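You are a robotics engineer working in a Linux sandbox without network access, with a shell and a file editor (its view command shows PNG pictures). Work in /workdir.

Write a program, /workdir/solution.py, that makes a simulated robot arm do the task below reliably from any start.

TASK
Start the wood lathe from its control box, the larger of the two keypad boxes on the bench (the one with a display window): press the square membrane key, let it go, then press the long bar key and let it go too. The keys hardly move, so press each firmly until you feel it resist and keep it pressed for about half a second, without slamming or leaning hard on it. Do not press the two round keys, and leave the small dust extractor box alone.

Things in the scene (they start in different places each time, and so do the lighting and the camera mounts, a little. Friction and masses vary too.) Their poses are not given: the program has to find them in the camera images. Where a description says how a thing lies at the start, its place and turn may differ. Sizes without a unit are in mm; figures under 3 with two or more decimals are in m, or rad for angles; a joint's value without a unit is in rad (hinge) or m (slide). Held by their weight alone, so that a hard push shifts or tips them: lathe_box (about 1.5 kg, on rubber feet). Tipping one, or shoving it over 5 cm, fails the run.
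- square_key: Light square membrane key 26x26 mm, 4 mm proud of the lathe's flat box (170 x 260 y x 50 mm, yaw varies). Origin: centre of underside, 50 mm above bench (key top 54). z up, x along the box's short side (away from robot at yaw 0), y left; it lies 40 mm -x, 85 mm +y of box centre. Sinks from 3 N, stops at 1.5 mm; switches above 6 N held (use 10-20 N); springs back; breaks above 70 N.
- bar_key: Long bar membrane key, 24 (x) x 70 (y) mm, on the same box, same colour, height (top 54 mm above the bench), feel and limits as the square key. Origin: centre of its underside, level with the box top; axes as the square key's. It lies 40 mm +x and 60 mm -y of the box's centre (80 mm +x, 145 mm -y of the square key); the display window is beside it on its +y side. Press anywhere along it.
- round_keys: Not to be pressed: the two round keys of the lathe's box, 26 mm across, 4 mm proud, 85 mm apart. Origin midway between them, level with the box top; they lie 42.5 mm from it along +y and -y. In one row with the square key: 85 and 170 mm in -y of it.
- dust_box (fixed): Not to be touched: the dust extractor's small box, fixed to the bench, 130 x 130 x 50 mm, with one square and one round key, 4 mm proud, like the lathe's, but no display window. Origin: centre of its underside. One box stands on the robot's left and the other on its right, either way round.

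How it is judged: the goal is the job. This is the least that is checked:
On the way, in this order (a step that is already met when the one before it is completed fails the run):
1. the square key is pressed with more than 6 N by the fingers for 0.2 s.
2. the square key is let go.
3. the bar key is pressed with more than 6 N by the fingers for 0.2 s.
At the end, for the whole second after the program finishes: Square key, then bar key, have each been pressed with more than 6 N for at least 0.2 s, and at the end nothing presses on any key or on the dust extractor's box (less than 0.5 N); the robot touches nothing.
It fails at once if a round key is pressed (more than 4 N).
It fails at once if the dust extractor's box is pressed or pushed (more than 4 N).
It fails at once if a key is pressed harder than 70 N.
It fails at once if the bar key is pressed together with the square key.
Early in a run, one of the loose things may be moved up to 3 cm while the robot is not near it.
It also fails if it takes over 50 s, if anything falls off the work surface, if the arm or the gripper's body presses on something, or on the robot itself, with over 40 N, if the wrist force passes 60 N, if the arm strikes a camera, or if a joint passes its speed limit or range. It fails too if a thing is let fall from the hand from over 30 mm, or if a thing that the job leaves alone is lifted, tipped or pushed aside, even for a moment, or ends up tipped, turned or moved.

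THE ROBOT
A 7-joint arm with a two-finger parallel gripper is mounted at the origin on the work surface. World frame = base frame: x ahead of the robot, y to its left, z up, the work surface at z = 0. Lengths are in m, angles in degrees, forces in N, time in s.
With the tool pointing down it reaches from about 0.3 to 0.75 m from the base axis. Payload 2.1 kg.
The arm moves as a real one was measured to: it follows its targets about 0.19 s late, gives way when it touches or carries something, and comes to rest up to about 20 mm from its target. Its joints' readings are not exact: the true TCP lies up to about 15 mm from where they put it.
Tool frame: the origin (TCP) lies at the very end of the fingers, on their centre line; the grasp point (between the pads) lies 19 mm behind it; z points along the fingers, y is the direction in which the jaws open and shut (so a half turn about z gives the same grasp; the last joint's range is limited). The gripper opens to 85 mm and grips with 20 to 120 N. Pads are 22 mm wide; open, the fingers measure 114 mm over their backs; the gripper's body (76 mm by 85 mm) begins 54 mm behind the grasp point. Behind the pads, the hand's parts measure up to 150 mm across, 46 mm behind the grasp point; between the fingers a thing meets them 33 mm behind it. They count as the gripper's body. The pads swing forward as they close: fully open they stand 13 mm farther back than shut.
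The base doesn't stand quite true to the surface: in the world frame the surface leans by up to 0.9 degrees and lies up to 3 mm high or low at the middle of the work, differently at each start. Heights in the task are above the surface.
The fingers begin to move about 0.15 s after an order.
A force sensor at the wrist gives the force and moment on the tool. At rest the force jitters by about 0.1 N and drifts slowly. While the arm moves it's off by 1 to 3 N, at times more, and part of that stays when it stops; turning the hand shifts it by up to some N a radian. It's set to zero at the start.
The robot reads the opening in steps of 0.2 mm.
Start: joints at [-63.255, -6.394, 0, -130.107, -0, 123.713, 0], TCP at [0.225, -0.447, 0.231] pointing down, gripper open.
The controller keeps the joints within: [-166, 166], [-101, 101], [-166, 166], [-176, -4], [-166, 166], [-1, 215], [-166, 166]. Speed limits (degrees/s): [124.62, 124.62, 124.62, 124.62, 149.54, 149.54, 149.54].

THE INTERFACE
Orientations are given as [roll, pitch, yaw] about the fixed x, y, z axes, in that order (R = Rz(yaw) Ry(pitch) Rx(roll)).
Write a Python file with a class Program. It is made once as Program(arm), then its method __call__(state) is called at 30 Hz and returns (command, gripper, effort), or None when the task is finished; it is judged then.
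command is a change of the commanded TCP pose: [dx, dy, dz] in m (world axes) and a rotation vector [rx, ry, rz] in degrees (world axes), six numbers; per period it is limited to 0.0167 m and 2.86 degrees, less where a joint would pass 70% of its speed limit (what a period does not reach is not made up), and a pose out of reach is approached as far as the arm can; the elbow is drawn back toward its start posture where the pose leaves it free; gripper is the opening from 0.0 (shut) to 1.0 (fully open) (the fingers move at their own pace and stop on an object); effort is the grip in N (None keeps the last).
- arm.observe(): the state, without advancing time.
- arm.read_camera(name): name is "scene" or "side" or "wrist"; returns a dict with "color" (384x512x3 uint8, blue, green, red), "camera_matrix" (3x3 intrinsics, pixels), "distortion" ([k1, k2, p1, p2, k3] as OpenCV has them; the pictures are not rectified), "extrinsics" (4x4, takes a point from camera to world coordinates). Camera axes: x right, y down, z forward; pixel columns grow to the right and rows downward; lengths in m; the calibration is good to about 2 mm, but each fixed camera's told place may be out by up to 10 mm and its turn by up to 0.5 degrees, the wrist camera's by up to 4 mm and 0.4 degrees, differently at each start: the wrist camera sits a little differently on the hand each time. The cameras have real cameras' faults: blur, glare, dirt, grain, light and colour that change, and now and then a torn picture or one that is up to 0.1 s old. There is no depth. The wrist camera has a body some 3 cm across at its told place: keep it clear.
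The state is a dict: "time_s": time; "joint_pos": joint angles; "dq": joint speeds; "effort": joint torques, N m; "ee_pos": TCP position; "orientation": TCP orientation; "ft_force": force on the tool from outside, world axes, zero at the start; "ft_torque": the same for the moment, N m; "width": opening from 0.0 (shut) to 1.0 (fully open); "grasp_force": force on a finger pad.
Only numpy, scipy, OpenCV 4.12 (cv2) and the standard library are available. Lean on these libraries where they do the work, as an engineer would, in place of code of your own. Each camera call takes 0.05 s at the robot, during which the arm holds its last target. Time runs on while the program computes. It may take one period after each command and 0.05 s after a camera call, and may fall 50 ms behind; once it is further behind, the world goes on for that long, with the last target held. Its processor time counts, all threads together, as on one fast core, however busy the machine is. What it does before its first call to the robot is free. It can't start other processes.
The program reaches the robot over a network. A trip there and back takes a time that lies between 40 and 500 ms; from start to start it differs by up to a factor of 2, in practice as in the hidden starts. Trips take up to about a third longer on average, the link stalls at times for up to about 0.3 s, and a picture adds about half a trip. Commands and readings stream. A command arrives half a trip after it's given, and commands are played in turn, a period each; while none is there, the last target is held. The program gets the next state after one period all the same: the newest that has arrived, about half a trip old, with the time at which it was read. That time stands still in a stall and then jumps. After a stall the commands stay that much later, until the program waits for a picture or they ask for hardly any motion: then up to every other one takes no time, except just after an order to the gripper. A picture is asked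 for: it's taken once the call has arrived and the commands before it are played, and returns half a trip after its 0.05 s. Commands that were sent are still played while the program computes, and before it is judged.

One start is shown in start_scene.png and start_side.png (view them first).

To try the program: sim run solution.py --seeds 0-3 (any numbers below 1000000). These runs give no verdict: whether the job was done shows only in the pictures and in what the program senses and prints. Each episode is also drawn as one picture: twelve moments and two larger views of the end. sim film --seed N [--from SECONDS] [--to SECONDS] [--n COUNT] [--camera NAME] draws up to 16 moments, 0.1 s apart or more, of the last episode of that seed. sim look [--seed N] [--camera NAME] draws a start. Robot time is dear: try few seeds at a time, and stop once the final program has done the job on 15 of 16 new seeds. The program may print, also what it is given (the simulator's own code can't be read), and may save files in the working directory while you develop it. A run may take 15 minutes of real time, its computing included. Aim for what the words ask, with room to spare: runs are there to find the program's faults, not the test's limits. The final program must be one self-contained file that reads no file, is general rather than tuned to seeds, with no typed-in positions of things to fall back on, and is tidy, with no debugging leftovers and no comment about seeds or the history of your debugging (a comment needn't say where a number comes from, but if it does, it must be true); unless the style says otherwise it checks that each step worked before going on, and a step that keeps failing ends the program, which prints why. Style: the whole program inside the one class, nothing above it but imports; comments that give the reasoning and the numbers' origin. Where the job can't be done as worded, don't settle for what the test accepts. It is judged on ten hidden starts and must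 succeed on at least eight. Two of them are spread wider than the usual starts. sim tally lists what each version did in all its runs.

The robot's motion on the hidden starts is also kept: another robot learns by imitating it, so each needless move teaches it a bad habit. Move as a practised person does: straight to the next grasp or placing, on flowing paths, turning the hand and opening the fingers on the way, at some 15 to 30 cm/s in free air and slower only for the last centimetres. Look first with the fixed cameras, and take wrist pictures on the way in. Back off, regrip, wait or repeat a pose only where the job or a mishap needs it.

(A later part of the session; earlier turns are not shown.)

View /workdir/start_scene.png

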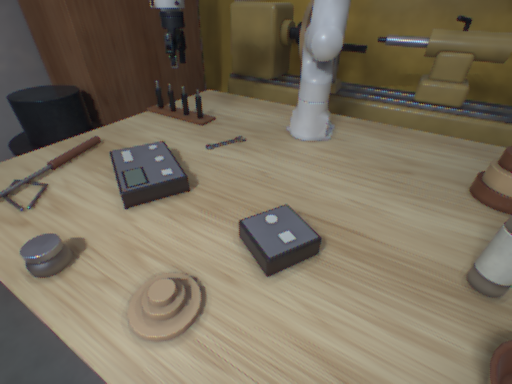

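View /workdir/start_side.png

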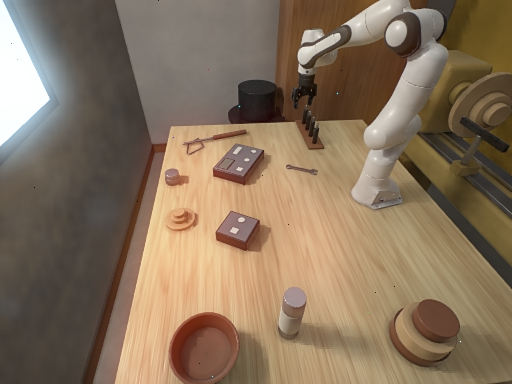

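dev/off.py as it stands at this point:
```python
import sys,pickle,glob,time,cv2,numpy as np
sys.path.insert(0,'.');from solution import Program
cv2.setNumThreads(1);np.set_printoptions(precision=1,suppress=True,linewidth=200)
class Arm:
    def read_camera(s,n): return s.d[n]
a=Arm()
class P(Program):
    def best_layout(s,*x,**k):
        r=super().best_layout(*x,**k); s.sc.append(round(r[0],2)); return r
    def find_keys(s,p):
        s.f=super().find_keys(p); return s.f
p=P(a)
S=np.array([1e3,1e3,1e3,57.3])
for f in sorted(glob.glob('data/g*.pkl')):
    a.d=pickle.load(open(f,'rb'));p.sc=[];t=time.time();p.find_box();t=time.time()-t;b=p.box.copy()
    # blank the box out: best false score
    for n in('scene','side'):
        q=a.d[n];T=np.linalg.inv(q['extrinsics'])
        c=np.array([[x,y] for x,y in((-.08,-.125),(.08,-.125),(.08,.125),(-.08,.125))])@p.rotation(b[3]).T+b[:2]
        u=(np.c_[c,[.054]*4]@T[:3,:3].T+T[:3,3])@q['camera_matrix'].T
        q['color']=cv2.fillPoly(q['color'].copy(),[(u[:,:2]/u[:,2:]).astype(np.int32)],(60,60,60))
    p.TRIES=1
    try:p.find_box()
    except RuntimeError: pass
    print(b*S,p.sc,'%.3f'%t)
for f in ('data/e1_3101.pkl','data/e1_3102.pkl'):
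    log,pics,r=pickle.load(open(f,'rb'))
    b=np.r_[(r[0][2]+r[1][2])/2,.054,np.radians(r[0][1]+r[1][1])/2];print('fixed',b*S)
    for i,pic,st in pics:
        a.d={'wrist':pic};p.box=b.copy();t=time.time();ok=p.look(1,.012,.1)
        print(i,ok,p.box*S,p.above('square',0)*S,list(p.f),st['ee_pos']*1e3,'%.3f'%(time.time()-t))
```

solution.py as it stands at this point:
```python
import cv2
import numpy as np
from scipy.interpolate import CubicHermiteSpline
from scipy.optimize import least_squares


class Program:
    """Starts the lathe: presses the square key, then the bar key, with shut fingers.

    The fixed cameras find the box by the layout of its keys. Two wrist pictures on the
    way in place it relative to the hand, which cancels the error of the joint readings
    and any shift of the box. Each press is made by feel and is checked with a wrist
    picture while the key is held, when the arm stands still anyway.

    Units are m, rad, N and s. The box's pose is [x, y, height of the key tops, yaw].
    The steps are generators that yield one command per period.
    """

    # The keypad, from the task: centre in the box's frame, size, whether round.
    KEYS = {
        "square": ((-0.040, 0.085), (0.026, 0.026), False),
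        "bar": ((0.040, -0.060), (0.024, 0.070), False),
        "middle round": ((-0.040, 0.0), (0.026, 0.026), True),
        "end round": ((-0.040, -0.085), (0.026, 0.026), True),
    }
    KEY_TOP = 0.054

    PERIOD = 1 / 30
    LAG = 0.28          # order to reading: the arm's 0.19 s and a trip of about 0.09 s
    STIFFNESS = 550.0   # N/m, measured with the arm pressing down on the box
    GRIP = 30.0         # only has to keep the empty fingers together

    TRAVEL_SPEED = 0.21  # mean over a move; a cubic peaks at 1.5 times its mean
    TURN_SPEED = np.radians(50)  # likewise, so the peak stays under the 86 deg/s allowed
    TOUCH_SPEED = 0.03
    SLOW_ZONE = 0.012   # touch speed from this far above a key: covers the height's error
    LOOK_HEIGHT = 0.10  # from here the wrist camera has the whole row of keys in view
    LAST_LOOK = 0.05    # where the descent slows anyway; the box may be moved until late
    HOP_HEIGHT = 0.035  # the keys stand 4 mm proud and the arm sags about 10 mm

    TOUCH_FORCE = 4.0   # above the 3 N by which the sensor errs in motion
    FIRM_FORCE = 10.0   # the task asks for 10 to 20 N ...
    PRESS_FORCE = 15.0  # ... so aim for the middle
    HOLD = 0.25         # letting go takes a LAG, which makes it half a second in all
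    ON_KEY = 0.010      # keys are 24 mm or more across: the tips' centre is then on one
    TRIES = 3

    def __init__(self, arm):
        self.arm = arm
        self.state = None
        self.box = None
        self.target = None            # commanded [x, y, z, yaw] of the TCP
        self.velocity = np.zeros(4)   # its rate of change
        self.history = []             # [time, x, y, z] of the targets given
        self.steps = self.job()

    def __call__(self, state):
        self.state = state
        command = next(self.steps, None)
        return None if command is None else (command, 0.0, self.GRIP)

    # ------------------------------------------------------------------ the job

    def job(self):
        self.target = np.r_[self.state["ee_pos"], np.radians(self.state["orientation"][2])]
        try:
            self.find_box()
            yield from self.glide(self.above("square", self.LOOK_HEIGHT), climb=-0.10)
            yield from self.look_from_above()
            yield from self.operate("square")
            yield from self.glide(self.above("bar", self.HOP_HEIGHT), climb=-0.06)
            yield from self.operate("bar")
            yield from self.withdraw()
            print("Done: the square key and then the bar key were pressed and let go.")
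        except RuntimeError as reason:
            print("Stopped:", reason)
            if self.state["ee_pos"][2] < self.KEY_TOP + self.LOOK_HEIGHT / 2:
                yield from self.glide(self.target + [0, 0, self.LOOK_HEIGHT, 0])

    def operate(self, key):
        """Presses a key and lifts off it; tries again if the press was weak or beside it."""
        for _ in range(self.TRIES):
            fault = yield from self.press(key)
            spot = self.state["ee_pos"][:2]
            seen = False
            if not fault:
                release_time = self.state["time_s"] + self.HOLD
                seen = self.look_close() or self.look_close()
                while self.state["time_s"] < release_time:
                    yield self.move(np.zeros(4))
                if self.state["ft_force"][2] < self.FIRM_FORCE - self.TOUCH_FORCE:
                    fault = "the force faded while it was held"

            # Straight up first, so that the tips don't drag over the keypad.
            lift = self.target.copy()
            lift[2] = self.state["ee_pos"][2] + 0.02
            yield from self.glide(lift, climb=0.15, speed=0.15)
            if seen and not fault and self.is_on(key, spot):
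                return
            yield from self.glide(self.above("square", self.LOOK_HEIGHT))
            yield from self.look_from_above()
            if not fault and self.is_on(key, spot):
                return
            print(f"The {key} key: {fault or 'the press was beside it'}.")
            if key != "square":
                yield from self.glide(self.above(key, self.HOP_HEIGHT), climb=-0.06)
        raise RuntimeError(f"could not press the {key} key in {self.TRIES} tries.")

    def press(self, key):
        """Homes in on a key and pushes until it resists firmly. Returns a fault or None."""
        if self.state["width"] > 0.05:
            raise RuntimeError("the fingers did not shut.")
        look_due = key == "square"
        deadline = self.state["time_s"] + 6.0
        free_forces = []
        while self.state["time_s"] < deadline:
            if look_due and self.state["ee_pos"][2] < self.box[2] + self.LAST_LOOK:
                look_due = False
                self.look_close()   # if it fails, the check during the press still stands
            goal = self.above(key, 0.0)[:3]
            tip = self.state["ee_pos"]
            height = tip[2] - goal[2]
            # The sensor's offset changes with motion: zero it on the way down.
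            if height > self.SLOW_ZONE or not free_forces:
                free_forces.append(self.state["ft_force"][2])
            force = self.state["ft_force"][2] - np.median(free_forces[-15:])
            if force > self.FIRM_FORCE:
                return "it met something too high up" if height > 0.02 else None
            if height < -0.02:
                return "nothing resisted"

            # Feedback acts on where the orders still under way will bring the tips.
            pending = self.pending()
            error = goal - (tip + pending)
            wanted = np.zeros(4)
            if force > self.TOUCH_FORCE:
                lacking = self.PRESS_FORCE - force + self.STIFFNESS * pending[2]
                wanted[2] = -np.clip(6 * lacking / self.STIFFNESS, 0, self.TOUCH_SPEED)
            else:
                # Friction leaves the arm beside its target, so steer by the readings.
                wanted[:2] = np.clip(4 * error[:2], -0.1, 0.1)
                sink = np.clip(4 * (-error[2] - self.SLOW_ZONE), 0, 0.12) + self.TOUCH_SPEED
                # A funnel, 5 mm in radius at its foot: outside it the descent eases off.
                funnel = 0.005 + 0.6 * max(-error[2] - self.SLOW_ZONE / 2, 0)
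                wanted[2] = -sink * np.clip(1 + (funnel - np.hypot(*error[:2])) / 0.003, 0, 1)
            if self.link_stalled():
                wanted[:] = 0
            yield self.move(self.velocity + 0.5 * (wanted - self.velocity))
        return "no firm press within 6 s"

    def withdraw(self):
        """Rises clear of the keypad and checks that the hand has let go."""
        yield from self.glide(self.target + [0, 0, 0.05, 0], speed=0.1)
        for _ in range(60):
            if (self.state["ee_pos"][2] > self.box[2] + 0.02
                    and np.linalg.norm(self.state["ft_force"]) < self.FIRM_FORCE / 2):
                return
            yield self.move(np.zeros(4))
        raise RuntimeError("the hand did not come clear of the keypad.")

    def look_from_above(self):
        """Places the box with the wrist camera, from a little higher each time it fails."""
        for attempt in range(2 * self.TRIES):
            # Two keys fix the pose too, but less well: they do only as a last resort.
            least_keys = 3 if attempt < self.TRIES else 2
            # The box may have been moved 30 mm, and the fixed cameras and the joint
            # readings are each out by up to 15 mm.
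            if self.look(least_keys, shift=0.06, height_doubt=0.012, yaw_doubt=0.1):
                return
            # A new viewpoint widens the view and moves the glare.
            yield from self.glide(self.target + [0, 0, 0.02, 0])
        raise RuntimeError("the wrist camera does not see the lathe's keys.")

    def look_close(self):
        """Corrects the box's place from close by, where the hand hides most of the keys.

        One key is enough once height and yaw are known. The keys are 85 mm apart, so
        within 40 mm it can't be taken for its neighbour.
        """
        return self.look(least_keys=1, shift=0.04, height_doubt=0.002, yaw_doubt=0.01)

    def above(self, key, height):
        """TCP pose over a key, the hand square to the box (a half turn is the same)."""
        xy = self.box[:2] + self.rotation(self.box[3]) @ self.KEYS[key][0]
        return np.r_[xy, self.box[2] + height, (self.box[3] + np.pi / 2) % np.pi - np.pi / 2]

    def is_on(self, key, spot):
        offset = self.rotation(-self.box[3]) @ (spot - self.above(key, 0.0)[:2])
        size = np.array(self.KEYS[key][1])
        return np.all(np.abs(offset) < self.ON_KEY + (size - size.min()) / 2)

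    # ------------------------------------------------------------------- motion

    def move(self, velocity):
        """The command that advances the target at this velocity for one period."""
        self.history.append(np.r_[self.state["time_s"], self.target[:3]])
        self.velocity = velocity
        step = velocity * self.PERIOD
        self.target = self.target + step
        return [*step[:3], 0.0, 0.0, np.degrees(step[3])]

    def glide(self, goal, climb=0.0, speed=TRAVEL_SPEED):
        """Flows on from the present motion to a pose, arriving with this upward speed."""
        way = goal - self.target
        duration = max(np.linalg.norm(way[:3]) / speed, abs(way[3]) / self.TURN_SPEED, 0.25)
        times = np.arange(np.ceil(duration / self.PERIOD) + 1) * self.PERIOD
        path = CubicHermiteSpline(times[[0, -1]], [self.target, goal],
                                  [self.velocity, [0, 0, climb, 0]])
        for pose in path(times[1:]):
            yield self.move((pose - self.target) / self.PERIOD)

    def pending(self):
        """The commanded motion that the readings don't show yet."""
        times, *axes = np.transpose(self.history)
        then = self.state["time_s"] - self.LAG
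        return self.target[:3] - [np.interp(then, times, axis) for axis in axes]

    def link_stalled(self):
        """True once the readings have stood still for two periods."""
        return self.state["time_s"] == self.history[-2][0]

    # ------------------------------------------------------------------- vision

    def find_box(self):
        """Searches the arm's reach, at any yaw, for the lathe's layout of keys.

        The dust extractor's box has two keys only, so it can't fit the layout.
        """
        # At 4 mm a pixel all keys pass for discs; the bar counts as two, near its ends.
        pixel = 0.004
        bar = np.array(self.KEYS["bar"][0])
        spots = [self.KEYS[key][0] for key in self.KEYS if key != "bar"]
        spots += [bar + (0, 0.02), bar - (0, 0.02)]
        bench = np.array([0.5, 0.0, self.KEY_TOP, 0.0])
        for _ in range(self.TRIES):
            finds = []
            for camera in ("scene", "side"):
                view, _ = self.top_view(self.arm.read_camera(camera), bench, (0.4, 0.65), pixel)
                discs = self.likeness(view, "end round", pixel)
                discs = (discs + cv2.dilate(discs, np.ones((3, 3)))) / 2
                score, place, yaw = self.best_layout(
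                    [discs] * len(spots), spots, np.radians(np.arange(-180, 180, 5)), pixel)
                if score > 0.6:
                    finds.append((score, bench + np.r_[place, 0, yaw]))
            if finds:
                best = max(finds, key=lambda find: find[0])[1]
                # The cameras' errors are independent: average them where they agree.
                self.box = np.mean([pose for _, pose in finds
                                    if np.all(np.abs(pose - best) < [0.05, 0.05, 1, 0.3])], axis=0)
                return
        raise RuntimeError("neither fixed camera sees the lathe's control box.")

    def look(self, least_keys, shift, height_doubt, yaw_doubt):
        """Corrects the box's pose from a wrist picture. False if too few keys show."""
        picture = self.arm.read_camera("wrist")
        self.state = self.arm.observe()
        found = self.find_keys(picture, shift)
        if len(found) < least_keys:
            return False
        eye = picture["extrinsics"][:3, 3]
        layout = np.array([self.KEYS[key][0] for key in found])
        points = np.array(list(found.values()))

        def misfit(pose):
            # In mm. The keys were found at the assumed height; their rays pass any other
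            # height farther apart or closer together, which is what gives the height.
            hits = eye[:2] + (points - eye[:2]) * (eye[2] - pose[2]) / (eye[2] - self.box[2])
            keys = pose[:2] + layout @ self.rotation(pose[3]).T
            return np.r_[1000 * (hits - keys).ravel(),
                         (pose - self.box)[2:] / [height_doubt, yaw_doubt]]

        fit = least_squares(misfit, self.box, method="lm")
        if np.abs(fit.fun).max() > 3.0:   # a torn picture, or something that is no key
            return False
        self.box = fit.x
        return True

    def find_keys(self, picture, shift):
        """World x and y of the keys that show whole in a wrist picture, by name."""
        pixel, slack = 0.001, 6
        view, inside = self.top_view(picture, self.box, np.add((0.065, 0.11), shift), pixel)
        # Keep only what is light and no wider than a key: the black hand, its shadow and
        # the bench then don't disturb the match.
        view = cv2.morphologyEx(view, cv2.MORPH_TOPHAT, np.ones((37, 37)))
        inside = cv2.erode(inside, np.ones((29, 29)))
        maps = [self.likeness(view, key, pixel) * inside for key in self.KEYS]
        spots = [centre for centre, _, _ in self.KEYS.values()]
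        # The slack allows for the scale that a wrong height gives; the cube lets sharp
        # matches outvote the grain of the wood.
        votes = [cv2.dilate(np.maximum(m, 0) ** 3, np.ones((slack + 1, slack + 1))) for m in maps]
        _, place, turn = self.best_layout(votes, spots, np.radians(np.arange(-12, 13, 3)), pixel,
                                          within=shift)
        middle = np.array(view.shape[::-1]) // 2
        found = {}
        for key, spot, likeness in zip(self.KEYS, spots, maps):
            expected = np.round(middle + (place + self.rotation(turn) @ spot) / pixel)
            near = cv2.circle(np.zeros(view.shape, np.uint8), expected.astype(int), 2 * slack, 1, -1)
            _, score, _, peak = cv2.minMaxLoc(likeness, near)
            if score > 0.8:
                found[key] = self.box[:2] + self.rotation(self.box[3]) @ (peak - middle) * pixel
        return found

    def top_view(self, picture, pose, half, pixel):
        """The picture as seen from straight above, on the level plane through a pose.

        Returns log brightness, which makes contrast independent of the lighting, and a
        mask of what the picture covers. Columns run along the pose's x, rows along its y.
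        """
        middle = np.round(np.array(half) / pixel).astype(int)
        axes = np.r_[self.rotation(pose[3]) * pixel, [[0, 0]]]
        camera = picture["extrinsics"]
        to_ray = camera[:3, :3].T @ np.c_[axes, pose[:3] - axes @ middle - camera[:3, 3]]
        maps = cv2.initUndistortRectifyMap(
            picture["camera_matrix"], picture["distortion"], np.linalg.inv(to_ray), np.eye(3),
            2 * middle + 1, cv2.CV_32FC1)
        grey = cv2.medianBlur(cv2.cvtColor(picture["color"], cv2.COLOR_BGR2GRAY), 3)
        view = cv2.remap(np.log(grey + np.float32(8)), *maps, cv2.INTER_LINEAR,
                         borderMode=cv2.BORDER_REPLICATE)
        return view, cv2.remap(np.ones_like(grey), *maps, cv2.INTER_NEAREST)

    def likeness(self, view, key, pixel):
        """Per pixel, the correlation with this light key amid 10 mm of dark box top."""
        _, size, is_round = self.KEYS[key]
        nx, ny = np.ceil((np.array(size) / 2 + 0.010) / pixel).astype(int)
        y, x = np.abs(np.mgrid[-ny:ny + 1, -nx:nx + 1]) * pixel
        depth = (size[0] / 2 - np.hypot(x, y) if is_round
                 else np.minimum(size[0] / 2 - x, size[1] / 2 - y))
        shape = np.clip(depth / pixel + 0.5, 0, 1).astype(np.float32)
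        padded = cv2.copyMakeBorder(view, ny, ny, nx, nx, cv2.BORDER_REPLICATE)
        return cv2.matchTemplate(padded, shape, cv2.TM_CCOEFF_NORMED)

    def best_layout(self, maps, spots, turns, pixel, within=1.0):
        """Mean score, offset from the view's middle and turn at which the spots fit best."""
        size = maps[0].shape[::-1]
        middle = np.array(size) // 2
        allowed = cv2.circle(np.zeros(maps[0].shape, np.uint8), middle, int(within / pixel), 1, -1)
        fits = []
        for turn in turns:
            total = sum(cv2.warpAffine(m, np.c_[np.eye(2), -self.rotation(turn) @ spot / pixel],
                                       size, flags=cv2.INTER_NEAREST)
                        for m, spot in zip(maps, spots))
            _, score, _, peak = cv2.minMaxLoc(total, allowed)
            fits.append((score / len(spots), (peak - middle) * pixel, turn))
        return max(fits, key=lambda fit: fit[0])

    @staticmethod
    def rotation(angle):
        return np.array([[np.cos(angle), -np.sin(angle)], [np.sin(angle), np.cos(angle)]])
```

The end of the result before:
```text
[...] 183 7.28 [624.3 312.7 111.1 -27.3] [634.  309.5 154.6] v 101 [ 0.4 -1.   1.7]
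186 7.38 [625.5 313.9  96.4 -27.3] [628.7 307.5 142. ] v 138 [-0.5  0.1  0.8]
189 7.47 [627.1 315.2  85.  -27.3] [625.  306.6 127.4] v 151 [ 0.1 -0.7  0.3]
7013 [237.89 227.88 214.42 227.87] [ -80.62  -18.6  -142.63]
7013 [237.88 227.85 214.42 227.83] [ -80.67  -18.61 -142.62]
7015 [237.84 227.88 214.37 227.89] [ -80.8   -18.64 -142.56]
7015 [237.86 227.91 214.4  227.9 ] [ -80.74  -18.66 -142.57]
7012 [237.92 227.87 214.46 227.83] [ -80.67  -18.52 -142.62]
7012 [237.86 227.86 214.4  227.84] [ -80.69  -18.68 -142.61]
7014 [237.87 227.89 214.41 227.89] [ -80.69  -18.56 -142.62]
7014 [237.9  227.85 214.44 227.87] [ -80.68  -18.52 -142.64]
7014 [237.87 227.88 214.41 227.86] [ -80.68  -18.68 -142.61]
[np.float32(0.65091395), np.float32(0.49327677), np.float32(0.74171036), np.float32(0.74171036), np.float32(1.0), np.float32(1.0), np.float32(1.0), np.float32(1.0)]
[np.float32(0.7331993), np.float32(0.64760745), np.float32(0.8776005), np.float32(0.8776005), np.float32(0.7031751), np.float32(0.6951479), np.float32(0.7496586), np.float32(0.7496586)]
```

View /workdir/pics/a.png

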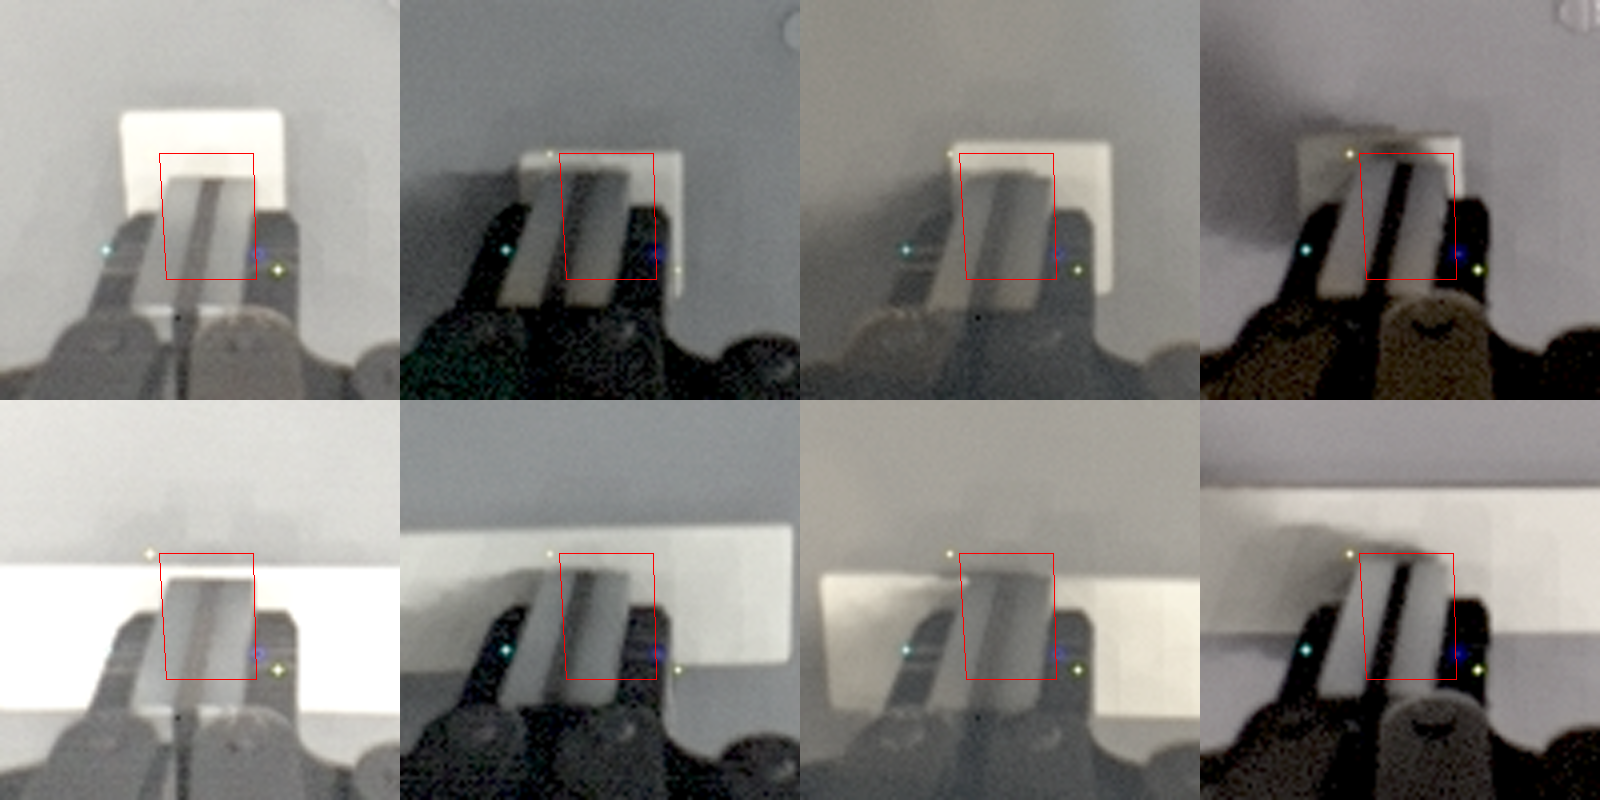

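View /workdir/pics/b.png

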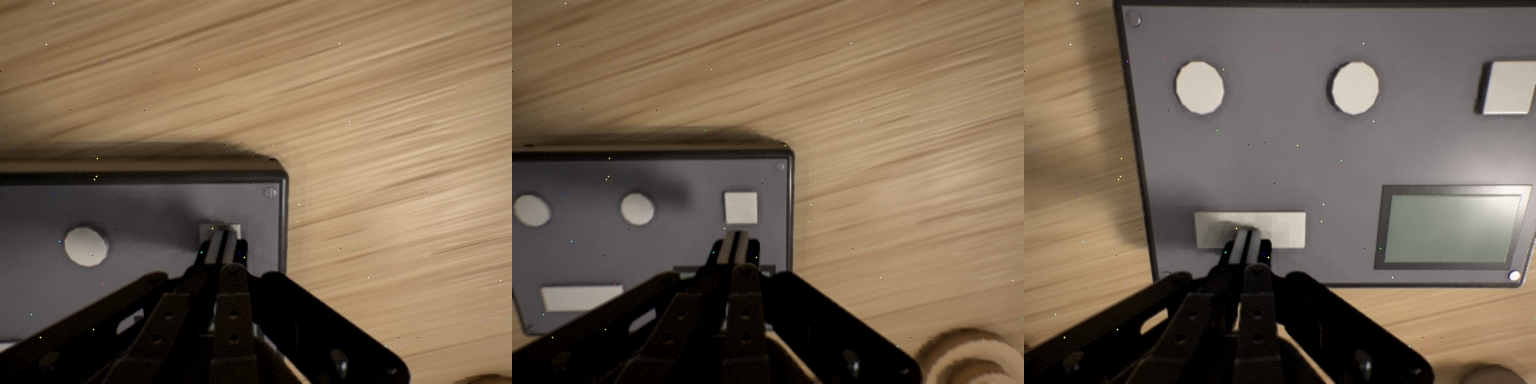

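```bash
cd /workdir; cat > dev/d3.py <<'E'
import sys,glob,pickle,cv2,numpy as np
sys.path.insert(0,'.');from solution import Program
np.set_printoptions(precision=2,suppress=True,linewidth=220)
p=Program(None);L=[]
for f in glob.glob('data/r_*.pkl'):
    log,looks,_=pickle.load(open(f,'rb'))
    for l in looks: L.append((l['pic'],l['after'] if l['ok'] else looks[-1]['after']))
    t=np.array([s['time_s'] for s,_ in log]);X=np.array([s['ee_pos'] for s,_ in log]);C=np.array([c[:3] for _,c in log])
    print('lag',min((np.std(X[:,1]-np.interp(t-d,t,C[:,1])),d) for d in np.arange(.1,.6,.01)))
rng=np.random.default_rng(0)
for name,fn in dict(log=lambda v:v,lin=lambda v:np.exp(v),sq=lambda v:np.exp(2*v)/100).items():
    tr=[];fa=[];df=[]
    for pic,b in L:
        v,ins=p.top_view(pic,b,(.125,.17),.001);v=fn(v)
        if name!='log': v=v+rng.normal(0,1,v.shape).astype(np.float32)
        ins=cv2.erode(ins,np.ones((29,29)))
        M={k:p.likeness(v,k,.001)*ins for k in p.KEYS};row=[];m=np.maximum(M['square'],M['end round']);d=[]
        for k,(c,_,_) in p.KEYS.items():
            x,y=int(125+c[0]*1e3),int(170+c[1]*1e3);w=np.s_[y-12:y+13,x-12:x+13]
            row.append(M[k][w].max());d.append(M['square'][w].max()-M['end round'][w].max())
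            m[y-40:y+40,x-20:x+20]=0
        tr.append(row);fa.append(m.max());df.append(d)
    tr=np.array(tr);print(name,'false',np.sort(fa)[-5:])
    for i,k in enumerate(p.KEYS):
        o=np.argsort(tr[:,i]);print('  ',k,tr[o,i])
        if k!='bar':print('      sq-disc',np.array(df)[o,i])
E
python3 dev/d3.py
```

```text
lag (np.float64(0.00270903426721193), np.float64(0.32999999999999985))
lag (np.float64(0.006654684571828421), np.float64(0.3199999999999999))
lag (np.float64(0.004472209742933646), np.float64(0.3199999999999999))
lag (np.float64(0.0018678198026157136), np.float64(0.29999999999999993))
log false [0.57 0.58 0.59 0.73 0.73]
   square [0.07 0.07 0.07 0.09 0.15 0.16 0.23 0.35 0.37 0.41 0.42 0.46 0.53 0.59 0.62 0.63 0.66 0.79 0.81 0.81 0.88 0.94 0.95 0.97 0.97 0.98]
      sq-disc [-0.06  0.03  0.03 -0.06 -0.02  0.01 -0.03 -0.02  0.01  0.04  0.02  0.03 -0.02  0.03  0.01 -0.01  0.01  0.05  0.1   0.05  0.05  0.1   0.07  0.08  0.11  0.09]
   bar [-0.    0.02  0.03  0.18  0.19  0.22  0.23  0.24  0.28  0.28  0.29  0.32  0.33  0.37  0.38  0.44  0.51  0.51  0.53  0.55  0.6   0.67  0.68  0.83  0.93  0.97]
   middle round [0.7  0.74 0.74 0.79 0.79 0.79 0.8  0.81 0.84 0.88 0.89 0.89 0.9  0.9  0.92 0.94 0.96 0.96 0.97 0.97 0.97 0.97 0.97 0.97 0.97 0.98]
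      sq-disc [-0.2  -0.09 -0.09 -0.17 -0.17 -0.1  -0.13 -0.1  -0.09 -0.15 -0.18 -0.12 -0.09 -0.18 -0.1  -0.12 -0.12 -0.14 -0.15 -0.15 -0.13 -0.15 -0.15 -0.12 -0.15 -0.12]
   end round [-0.    0.    0.    0.    0.   -0.    0.    0.    0.33  0.79  0.8   0.86  0.89  0.89  0.93  0.94  0.95  0.95  0.95  0.96  0.96  0.97  0.97  0.97  0.97  0.98]
      sq-disc [ 0.    0.   -0.    0.    0.    0.    0.    0.    0.01 -0.19 -0.05 -0.12 -0.18 -0.18 -0.14 -0.17 -0.13 -0.1  -0.11 -0.13 -0.13 -0.14 -0.14 -0.13 -0.17 -0.12]
lin false [0.57 0.59 0.59 0.74 0.74]
   square [0.07 0.08 0.14 0.17 0.19 0.2  0.27 0.44 0.51 0.55 0.56 0.58 0.66 0.71 0.72 0.73 0.74 0.88 0.92 0.93 0.95 0.96 0.97 0.97 0.98 0.98]
      sq-disc [ 0.02  0.02 -0.04 -0.04 -0.03  0.01 -0.01 -0.01 -0.05  0.02  0.01 -0.03 -0.01 -0.02 -0.    0.01 -0.    0.05  0.12  0.07  0.06  0.06  0.07  0.11  0.07  0.1 ]
   bar [-0.   -0.   -0.    0.19  0.26  0.31  0.32  0.33  0.35  0.41  0.42  0.42  0.43  0.46  0.47  0.58  0.59  0.6   0.64  0.7   0.72  0.76  0.89  0.95  0.95  0.98]
   middle round [0.78 0.81 0.82 0.85 0.85 0.85 0.86 0.88 0.91 0.91 0.92 0.92 0.93 0.94 0.95 0.96 0.97 0.97 0.97 0.97 0.97 0.97 0.98 0.98 0.98 0.98]
      sq-disc [-0.2  -0.11 -0.11 -0.13 -0.17 -0.17 -0.11 -0.11 -0.1  -0.15 -0.13 -0.17 -0.1  -0.17 -0.11 -0.12 -0.12 -0.15 -0.15 -0.13 -0.15 -0.14 -0.12 -0.15 -0.13 -0.12]
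   end round [-0.    0.   -0.    0.    0.   -0.    0.    0.    0.33  0.84  0.84  0.9   0.91  0.91  0.94  0.96  0.96  0.96  0.96  0.97  0.97  0.97  0.97  0.97  0.97  0.98]
      sq-disc [ 0.    0.    0.    0.    0.    0.    0.    0.    0.01 -0.19 -0.06 -0.12 -0.17 -0.17 -0.14 -0.16 -0.13 -0.13 -0.11 -0.11 -0.12 -0.16 -0.13 -0.14 -0.13 -0.12]
sq false [0.58 0.59 0.61 0.75 0.75]
   square [0.09 0.09 0.19 0.22 0.23 0.24 0.32 0.5  0.6  0.61 0.62 0.68 0.7  0.77 0.78 0.78 0.81 0.92 0.95 0.96 0.96 0.96 0.97 0.98 0.98 0.99]
      sq-disc [ 0.01  0.01 -0.03 -0.04 -0.03  0.   -0.   -0.01 -0.01 -0.04 -0.04 -0.04 -0.03 -0.01  0.01 -0.01  0.01  0.05  0.06  0.06  0.05  0.12  0.06  0.06  0.1   0.1 ]
   bar [0.03 0.04 0.06 0.24 0.35 0.38 0.39 0.42 0.42 0.47 0.5  0.5  0.51 0.53 0.54 0.62 0.62 0.67 0.67 0.75 0.79 0.85 0.94 0.96 0.98 0.98]
   middle round [0.84 0.84 0.84 0.86 0.88 0.88 0.89 0.91 0.92 0.92 0.94 0.94 0.95 0.96 0.96 0.97 0.97 0.97 0.97 0.97 0.97 0.97 0.98 0.98 0.98 0.99]
      sq-disc [-0.2  -0.12 -0.12 -0.13 -0.16 -0.16 -0.12 -0.12 -0.15 -0.13 -0.12 -0.16 -0.11 -0.16 -0.12 -0.14 -0.13 -0.14 -0.12 -0.14 -0.14 -0.14 -0.12 -0.13 -0.13 -0.12]
   end round [-0.    0.   -0.    0.    0.   -0.    0.    0.    0.34  0.86  0.87  0.91  0.91  0.93  0.95  0.96  0.96  0.96  0.97  0.97  0.97  0.97  0.97  0.98  0.98  0.98]
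      sq-disc [ 0.    0.    0.    0.    0.    0.    0.    0.    0.01 -0.07 -0.19 -0.16 -0.16 -0.13 -0.14 -0.13 -0.13 -0.16 -0.11 -0.12 -0.12 -0.15 -0.13 -0.14 -0.13 -0.12]
```

```bash
cd /workdir; cat > solution.py <<'E'
import cv2
import numpy as np
from scipy.interpolate import CubicHermiteSpline
from scipy.optimize import least_squares


class Program:
    """Starts the lathe: presses the square key, then the bar key, with shut fingers.

    The fixed cameras find the box by the layout of its keys. Two wrist pictures on the
    way in place it relative to the hand, which cancels the error of the joint readings
    and any shift of the box. Each press is made by feel and is checked with a wrist
    picture while the key is held, when the arm stands still anyway.

    Units are m, rad, N and s. The box's pose is [x, y, height of the key tops, yaw].
    The steps are generators that yield one command per period.
    """

    # The keypad, from the task: centre in the box's frame, size, whether round.
    KEYS = {
        "square": ((-0.040, 0.085), (0.026, 0.026), False),
        "bar": ((0.040, -0.060), (0.024, 0.070), False),
        "middle round": ((-0.040, 0.0), (0.026, 0.026), True),
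        "end round": ((-0.040, -0.085), (0.026, 0.026), True),
    }
    KEY_TOP = 0.054

    PERIOD = 1 / 30
    LAG = 0.32           # from an order to its reading, measured: arm and network together
    STIFFNESS = 550.0    # N/m, measured with the arm pressing down on the box
    GRIP = 30.0          # only has to keep the empty fingers together

    TRAVEL_SPEED = 0.21  # mean over a move; a cubic peaks at 1.5 times its mean
    HOP_SPEED = 0.16     # lower, as the arm overshoots on short brisk moves
    TURN_SPEED = np.radians(50)  # a mean too: the peak stays under the 86 deg/s allowed
    TOUCH_SPEED = 0.03   # slow enough that meeting a key gives less than the press itself

    # Heights above the key tops.
    FIRST_LOOK = 0.11    # from here the wrist camera has the whole row of keys in view
    LAST_LOOK = 0.03     # where the descent slows anyway; the box may be moved until late
    HOP_HEIGHT = 0.035   # clears the keys although the arm sags by some 10 mm
    SLOW_ZONE = 0.012    # touch speed from here down: covers the error of the seen height

    TOUCH_FORCE = 4.0    # above the 3 N by which the sensor errs in motion
    FIRM_FORCE = 10.0    # the task asks for 10 to 20 N ...
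    PRESS_FORCE = 15.0   # ... so aim for the middle
    HOLD = 0.3           # letting go takes a LAG, which makes a good half second in all
    TRIES = 3

    def __init__(self, arm):
        self.arm = arm
        self.state = None
        self.box = None
        self.target = None            # commanded [x, y, z, yaw] of the TCP
        self.velocity = np.zeros(4)   # its rate of change
        self.history = []             # [time, x, y, z] of the targets given
        self.random = np.random.default_rng(0)
        self.steps = self.job()

    def __call__(self, state):
        self.state = state
        command = next(self.steps, None)
        return None if command is None else (command, 0.0, self.GRIP)

    # ------------------------------------------------------------------ the job

    def job(self):
        self.target = np.r_[self.state["ee_pos"], np.radians(self.state["orientation"][2])]
        try:
            self.find_box()
            yield from self.look_from_above("square", climb=-0.12)
            yield from self.operate("square")
            yield from self.glide(self.above("bar", self.HOP_HEIGHT), -0.06, self.HOP_SPEED)
            yield from self.check_let_go("square")
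            yield from self.operate("bar")
            yield from self.glide(self.target + [0, 0, 0.05, 0], speed=0.1)
            yield from self.check_let_go("bar")
            print("Done: the square key and then the bar key were pressed and let go.")
        except RuntimeError as reason:
            print("Stopped:", reason)
            if self.state["ee_pos"][2] < self.KEY_TOP + self.HOP_HEIGHT:
                yield from self.glide(self.target + [0, 0, 0.08, 0])

    def operate(self, key):
        """Presses a key and lifts off it; tries again if the press was weak or beside it."""
        for _ in range(self.TRIES):
            fault, seen = yield from self.press(key)
            spot = self.state["ee_pos"][:2]
            # Straight up first, so that the tips don't drag over the keypad.
            lift = self.target.copy()
            lift[2] = self.state["ee_pos"][2] + 0.025
            yield from self.glide(lift, climb=0.14, speed=0.14)
            if seen and not fault and self.is_on(key, spot):
                return
            # In doubt: a clear view tells where the press was, and where to aim next.
            yield from self.look_from_above(key)
            if not fault and self.is_on(key, spot):
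                return
            print(f"The {key} key: {fault or 'the press was beside it'}.")
        raise RuntimeError(f"could not press the {key} key in {self.TRIES} tries.")

    def press(self, key):
        """Homes in on a key, pushes until it resists firmly and holds it.

        Returns what went wrong, or None, and whether the box was seen during the hold.
        """
        if self.state["width"] > 0.05:
            raise RuntimeError("the fingers did not shut.")
        deadline = self.state["time_s"] + 6.0
        look_due = key == "square"   # later the hand is too near for the box to be moved
        free_forces = []
        firm_since = seen = None
        while self.state["time_s"] < deadline:
            if look_due and self.offset_from(key)[2] < self.LAST_LOOK:
                look_due = False
                self.look_close()    # if it fails, the check during the hold still stands
            now = self.state["time_s"]
            height = self.state["ee_pos"][2] - self.box[2]
            # The sensor's offset changes with motion: zero it on the way down.
            if height > self.SLOW_ZONE or not free_forces:
                free_forces.append(self.state["ft_force"][2])
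            force = self.state["ft_force"][2] - np.median(free_forces[-15:])
            if height > 0.02 and force > self.FIRM_FORCE:
                return "the fingers met something above it", False
            if height < -0.02:
                return "nothing resisted", False

            # Only an unbroken spell of firm force counts, not the jolt of the touch.
            if force < self.FIRM_FORCE:
                firm_since = None
            elif firm_since is None:
                firm_since = now
            elif seen is not None and now - firm_since >= self.HOLD:
                self.velocity = np.zeros(4)
                return None, seen
            elif seen is None and now - firm_since >= self.HOLD / 3:
                seen = self.look_close() or self.look_close()
                continue

            if self.link_stalled():
                wanted = np.zeros(4)
            elif force > self.TOUCH_FORCE:
                wanted = self.push_velocity(force)
            else:
                wanted = self.homing_velocity(key)
            yield self.move((self.velocity + wanted) / 2)
        return "no firm press within 6 s", False

    def homing_velocity(self, key):
        """Down toward a key, slowing near it, and sideways onto its centre.

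        Friction leaves the arm beside its target, so this steers by the readings. The
        gain of 4 per second is as quick as the arm itself follows.
        """
        offset = self.offset_from(key)
        sideways = np.clip(-4 * offset[:2], -0.1, 0.1)
        sink = self.TOUCH_SPEED + np.clip(4 * (offset[2] - self.SLOW_ZONE), 0, 0.12)
        # A funnel, 5 mm in radius at its foot: outside it the descent eases to a stop.
        funnel = 0.005 + 0.6 * max(offset[2] - self.SLOW_ZONE / 2, 0)
        sink *= np.clip(1 + (funnel - np.hypot(*offset[:2])) / 0.003, 0, 1)
        return np.r_[sideways, -sink, 0]

    def push_velocity(self, force):
        """Sinks the target by what the force lacks, counting the orders under way."""
        depth = (self.PRESS_FORCE - force) / self.STIFFNESS + self.pending()[2]
        return np.r_[0, 0, -np.clip(8 * depth, 0, 1.5 * self.TOUCH_SPEED), 0]

    def check_let_go(self, key):
        """Passes at once if the tips are up and free of force; else allows them 2 s."""
        for _ in range(60):
            if (self.state["ee_pos"][2] > self.box[2] + 0.015
                    and self.state["ft_force"][2] < self.TOUCH_FORCE):
                return
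            yield self.move(np.zeros(4))
        raise RuntimeError(f"the fingers did not come clear of the {key} key.")

    def look_from_above(self, key, climb=0.0):
        """Moves over a key and places the box with the wrist camera."""
        # The camera sits on the hand's -x side. Going 15 mm past the key, along +x,
        # keeps the fingers from hiding it.
        view = self.above(key, self.FIRST_LOOK)
        view[:2] += self.rotation(view[3]) @ (0.015, 0)
        for _ in range(self.TRIES + 1):
            yield from self.glide(view, climb)
            # Two keys fix place, height and yaw. The box may have been moved 30 mm, and
            # the fixed cameras and the joint readings are each out by up to 15 mm.
            if self.look(least_keys=2, shift=0.06, height_doubt=0.012, yaw_doubt=0.1):
                return
            # From higher up the view is wider and the glare falls elsewhere.
            view[2] += 0.025
            climb = 0.0
        raise RuntimeError("the wrist camera does not see the lathe's keys.")

    def look_close(self):
        """Corrects the box's place from close by, where few of the keys are in view.

        One key is enough once height and yaw are known. The keys are 85 mm apart, so
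        within 40 mm it can't be taken for its neighbour.
        """
        return self.look(least_keys=1, shift=0.04, height_doubt=0.002, yaw_doubt=0.01)

    def above(self, key, height):
        """TCP pose over a key, the hand square to the box (a half turn is the same)."""
        xy = self.box[:2] + self.rotation(self.box[3]) @ self.KEYS[key][0]
        return np.r_[xy, self.box[2] + height, (self.box[3] + np.pi / 2) % np.pi - np.pi / 2]

    def is_on(self, key, spot):
        """Whether the tips' centre is at least 2 mm inside the key's edge."""
        offset = self.rotation(-self.box[3]) @ (spot - self.above(key, 0.0)[:2])
        return np.all(np.abs(offset) < np.array(self.KEYS[key][1]) / 2 - 0.002)

    # ------------------------------------------------------------------- motion

    def move(self, velocity):
        """The command that advances the target at this velocity for one period."""
        self.history.append(np.r_[self.state["time_s"], self.target[:3]])
        self.velocity = velocity
        step = velocity * self.PERIOD
        self.target = self.target + step
        return [*step[:3], 0.0, 0.0, np.degrees(step[3])]

    def glide(self, goal, climb=0.0, speed=TRAVEL_SPEED):
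        """Flows on from the present motion to a pose, arriving with this upward speed."""
        way = goal - self.target
        duration = max(np.linalg.norm(way[:3]) / speed, abs(way[3]) / self.TURN_SPEED, 0.25)
        times = np.arange(np.ceil(duration / self.PERIOD) + 1) * self.PERIOD
        path = CubicHermiteSpline(times[[0, -1]], [self.target, goal],
                                  [self.velocity, [0, 0, climb, 0]])
        for pose in path(times[1:]):
            yield self.move((pose - self.target) / self.PERIOD)

    def pending(self):
        """The commanded motion that the readings don't show yet."""
        times, *axes = np.transpose(self.history)
        then = self.state["time_s"] - self.LAG
        return self.target[:3] - [np.interp(then, times, axis) for axis in axes]

    def offset_from(self, key):
        """Where the orders given so far will bring the tips, from the key's centre."""
        tips = self.state["ee_pos"] + self.pending()
        # After a stall of the link more is under way than LAG tells, so the target
        # itself bounds the height.
        tips[2] = min(tips[2], self.target[2])
        return tips - self.above(key, 0.0)[:3]

    def link_stalled(self):
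        """True once the readings have stood still for two periods."""
        return self.state["time_s"] == self.history[-2][0]

    # ------------------------------------------------------------------- vision

    def find_box(self):
        """Searches the arm's reach, at any yaw, for the lathe's layout of keys.

        The dust extractor's box has two keys only, so it can't fit the layout.
        """
        # At 4 mm a pixel all keys pass for discs; the bar counts as two, near its ends.
        pixel = 0.004
        bar = np.array(self.KEYS["bar"][0])
        spots = [self.KEYS[key][0] for key in self.KEYS if key != "bar"]
        spots += [bar + (0, 0.02), bar - (0, 0.02)]
        bench = np.array([0.5, 0.0, self.KEY_TOP, 0.0])
        for _ in range(self.TRIES):
            finds = []
            for camera in ("scene", "side"):
                view, _ = self.top_view(self.arm.read_camera(camera), bench, (0.4, 0.65), pixel)
                discs = self.likeness(view, "end round", pixel)
                discs = (discs + cv2.dilate(discs, np.ones((3, 3)))) / 2   # a pixel of slack
                score, place, yaw = self.best_layout(
                    [discs] * len(spots), spots, np.radians(np.arange(-180, 180, 5)), pixel)
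                # In trial pictures the box scored about 0.8, all else about 0.5 at most.
                if score > 0.6:
                    finds.append((score, bench + np.r_[place, 0, yaw]))
            if finds:
                best = max(finds, key=lambda find: find[0])[1]
                # The cameras' errors are independent: average them where they agree.
                self.box = np.mean([pose for _, pose in finds
                                    if np.all(np.abs(pose - best) < [0.05, 0.05, 1, 0.3])], axis=0)
                return
        raise RuntimeError("neither fixed camera sees the lathe's control box.")

    def look(self, least_keys, shift, height_doubt, yaw_doubt):
        """Corrects the box's pose from a wrist picture. False if too few keys show."""
        picture = self.arm.read_camera("wrist")
        self.state = self.arm.observe()
        found = self.find_keys(picture, shift)
        if len(found) < least_keys:
            return False
        eye = picture["extrinsics"][:3, 3]
        layout = np.array([self.KEYS[key][0] for key in found])
        points = np.array(list(found.values()))

        def misfit(pose):
            # The keys were found at the assumed height. Their rays pass any other height
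            # farther apart or closer together, which is what gives the true one. A key
            # 1 mm out of place weighs as much as a change of one doubt.
            hits = eye[:2] + (points - eye[:2]) * (eye[2] - pose[2]) / (eye[2] - self.box[2])
            keys = pose[:2] + layout @ self.rotation(pose[3]).T
            return np.r_[1000 * (hits - keys).ravel(),
                         (pose - self.box)[2:] / [height_doubt, yaw_doubt]]

        fit = least_squares(misfit, self.box, method="lm")
        if np.abs(fit.fun).max() > 4.0:   # a torn picture, or something that is no key
            return False
        self.box = fit.x
        return True

    def find_keys(self, picture, shift):
        """World x and y of the keys that show whole in a wrist picture, by name."""
        pixel, slack = 0.001, 6
        view, inside = self.top_view(picture, self.box, np.add((0.065, 0.11), shift), pixel)
        inside = cv2.erode(inside, np.ones((29, 29)))   # a key cut by the edge would mislead
        maps = {key: self.likeness(view, key, pixel) * inside for key in self.KEYS}
        # Outlines must be told apart: a round key must never be taken for the square one.
        rounder = cv2.dilate(maps["end round"], np.ones((slack, slack)))
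        squarer = cv2.dilate(maps["square"], np.ones((slack, slack)))
        maps["square"] *= maps["square"] > rounder + 0.02
        for key in ("middle round", "end round"):
            maps[key] *= maps[key] > squarer + 0.02
        # The slack allows for the scale that a wrong height gives; the cube lets sharp
        # matches outvote the grain of the wood.
        votes = [cv2.dilate(np.maximum(m, 0) ** 3, np.ones((slack + 1, slack + 1)))
                 for m in maps.values()]
        spots = [centre for centre, _, _ in self.KEYS.values()]
        _, place, turn = self.best_layout(votes, spots, np.radians(np.arange(-12, 13, 3)),
                                          pixel, within=shift)
        middle = np.array(view.shape[::-1]) // 2
        found = {}
        for key, spot in zip(self.KEYS, spots):
            expected = (middle + (place + self.rotation(turn) @ spot) / pixel).astype(int)
            near = cv2.circle(np.zeros(view.shape, np.uint8), expected, 2 * slack, 1, -1)
            _, score, _, peak = cv2.minMaxLoc(maps[key], near)
            # Whole keys scored 0.84 and more in trial pictures. A bar with one end hidden
            # still scores high, off centre, so it has to match better.
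            if score > (0.9 if key == "bar" else 0.77):
                found[key] = self.box[:2] + self.rotation(self.box[3]) @ (peak - middle) * pixel
        return found

    def top_view(self, picture, pose, half, pixel):
        """The picture as seen from straight above, on the level plane through a pose.

        Returns the brightness and a mask of what the picture covers. Columns run along
        the pose's x, rows along its y.
        """
        middle = np.round(np.array(half) / pixel).astype(int)
        axes = np.r_[self.rotation(pose[3]) * pixel, [[0, 0]]]
        camera = picture["extrinsics"]
        to_ray = camera[:3, :3].T @ np.c_[axes, pose[:3] - axes @ middle - camera[:3, 3]]
        maps = cv2.initUndistortRectifyMap(
            picture["camera_matrix"], picture["distortion"], np.linalg.inv(to_ray), np.eye(3),
            2 * middle + 1, cv2.CV_32FC1)
        grey = cv2.medianBlur(cv2.cvtColor(picture["color"], cv2.COLOR_BGR2GRAY), 3)
        view = cv2.remap(np.float32(grey), *maps, cv2.INTER_LINEAR,
                         borderMode=cv2.BORDER_REPLICATE)
        # A little noise keeps correlations defined on burnt-out patches. Squaring undoes
        # the gamma, so the light keys outweigh their dark rims, shadows and the hand.
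        view += self.random.standard_normal(view.shape, np.float32)
        return view ** 2, cv2.remap(np.ones_like(grey), *maps, cv2.INTER_NEAREST)

    def likeness(self, view, key, pixel):
        """Per pixel, the correlation with this light key amid 10 mm of dark box top."""
        _, size, is_round = self.KEYS[key]
        nx, ny = np.ceil((np.array(size) / 2 + 0.010) / pixel).astype(int)
        y, x = np.abs(np.mgrid[-ny:ny + 1, -nx:nx + 1]) * pixel
        depth = (size[0] / 2 - np.hypot(x, y) if is_round
                 else np.minimum(size[0] / 2 - x, size[1] / 2 - y))
        shape = np.clip(depth / pixel + 0.5, 0, 1).astype(np.float32)
        padded = cv2.copyMakeBorder(view, ny, ny, nx, nx, cv2.BORDER_REPLICATE)
        return cv2.matchTemplate(padded, shape, cv2.TM_CCOEFF_NORMED)

    def best_layout(self, maps, spots, turns, pixel, within=1.0):
        """Mean score, offset from the view's middle and turn at which the spots fit best."""
        size = maps[0].shape[::-1]
        middle = np.array(size) // 2
        allowed = cv2.circle(np.zeros(maps[0].shape, np.uint8), middle, int(within / pixel), 1, -1)
        fits = []
        for turn in turns:
            total = sum(cv2.warpAffine(m, np.c_[np.eye(2), -self.rotation(turn) @ spot / pixel],
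                                       size, flags=cv2.INTER_NEAREST)
                        for m, spot in zip(maps, spots))
            _, score, _, peak = cv2.minMaxLoc(total, allowed)
            fits.append((score / len(spots), (peak - middle) * pixel, turn))
        return max(fits, key=lambda fit: fit[0])

    @staticmethod
    def rotation(angle):
        return np.array([[np.cos(angle), -np.sin(angle)], [np.sin(angle), np.cos(angle)]])
E
sed -i '/^for f in (.data\/e1/,$d' dev/off.py; python3 dev/off.py
cat > dev/off3.py <<'E'
# replay saved wrist pictures, with the prior knocked about: a wrong lock must never be accepted
import sys,glob,pickle,time,numpy as np,cv2
sys.path.insert(0,'.');from solution import Program
cv2.setNumThreads(1);np.set_printoptions(precision=1,suppress=True)
class Arm:
    def observe(s): return None
    def read_camera(s,n): return s.p
a=Arm();p=Program(a);rng=np.random.default_rng(1);n=[0,0];miss=[0,0];E=[[],[]];t=time.time()
for f in glob.glob('data/r_*.pkl'):
    log,looks,_=pickle.load(open(f,'rb'))
    for l in looks:
        a.p=l['pic'];ref=l['after'] if l['ok'] else looks[-1]['after'];far=int(l['st']['ee_pos'][2]-ref[2]>.06)
        for k in range(int(sys.argv[1])):
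            an=rng.uniform(0,6.28);r=rng.uniform(0,.058 if far else .035)*(k>0)
            p.box=ref+np.r_[r*np.cos(an),r*np.sin(an),rng.uniform(-.015,.015)*far,rng.uniform(-.1,.1)*far]
            ok=p.look(2,.06,.012,.1) if far else p.look_close()
            n[far]+=1
            if not ok: miss[far]+=1; print('miss',f,'%.2f'%l['t'],far,'%.3f'%r)
            else:
                e=np.linalg.norm((p.box-ref)[:3])*1e3;E[far].append(e)
                if e>8: print('BAD',f,l['t'],(p.box-ref)*1e3)
print(n,miss,[np.percentile(e,[50,95,100]) for e in E],(time.time()-t)/sum(n))
E
python3 dev/off3.py 8
```

```text
[606. 226.  54. -25.] [0.82, 0.81, 0.47, 0.5] 0.077
[524. 266.  54.  -5.] [0.84, 0.84, 0.45, 0.45] 0.077
[602. 182.  54. -45.] [0.73, 0.8, 0.47, 0.46] 0.076
[ 556. -136.   54.   40.] [0.8, 0.79, 0.47, 0.46] 0.077
[ 552. -234.   54.  -15.] [0.83, 0.81, 0.5, 0.49] 0.080
[550.  132.   54.  -32.5] [0.77, 0.8, 0.49, 0.49] 0.078
[512. 206.  54. -15.] [0.72, 0.84, 0.52, 0.48] 0.079
[500. 166.  54.  10.] [0.83, 0.85, 0.49, 0.46] 0.081
[ 524. -156.   54.  -25.] [0.8, 0.81, 0.48, 0.46] 0.078
[ 484. -276.   54.  -25.] [0.79, 0.78, 0.51, 0.47] 0.076
[430. 210.  54.  15.] [0.82, 0.78, 0.45, 0.49] 0.077
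[ 466. -174.   54.   15.] [0.82, 0.81, 0.46, 0.46] 0.076
miss data/r_7012.pkl 6.94 1 0.056
miss data/r_7012.pkl 6.94 1 0.049
BAD data/r_7014.pkl 6.8417 [ 3.4 -1.5 -8.3  0.4]
miss data/r_7014.pkl 6.84 1 0.005
[128, 80] [0, 3] [array([0.8, 6.2, 6.8]), array([1.5, 5.6, 9.1])] 0.01734617925607241
```

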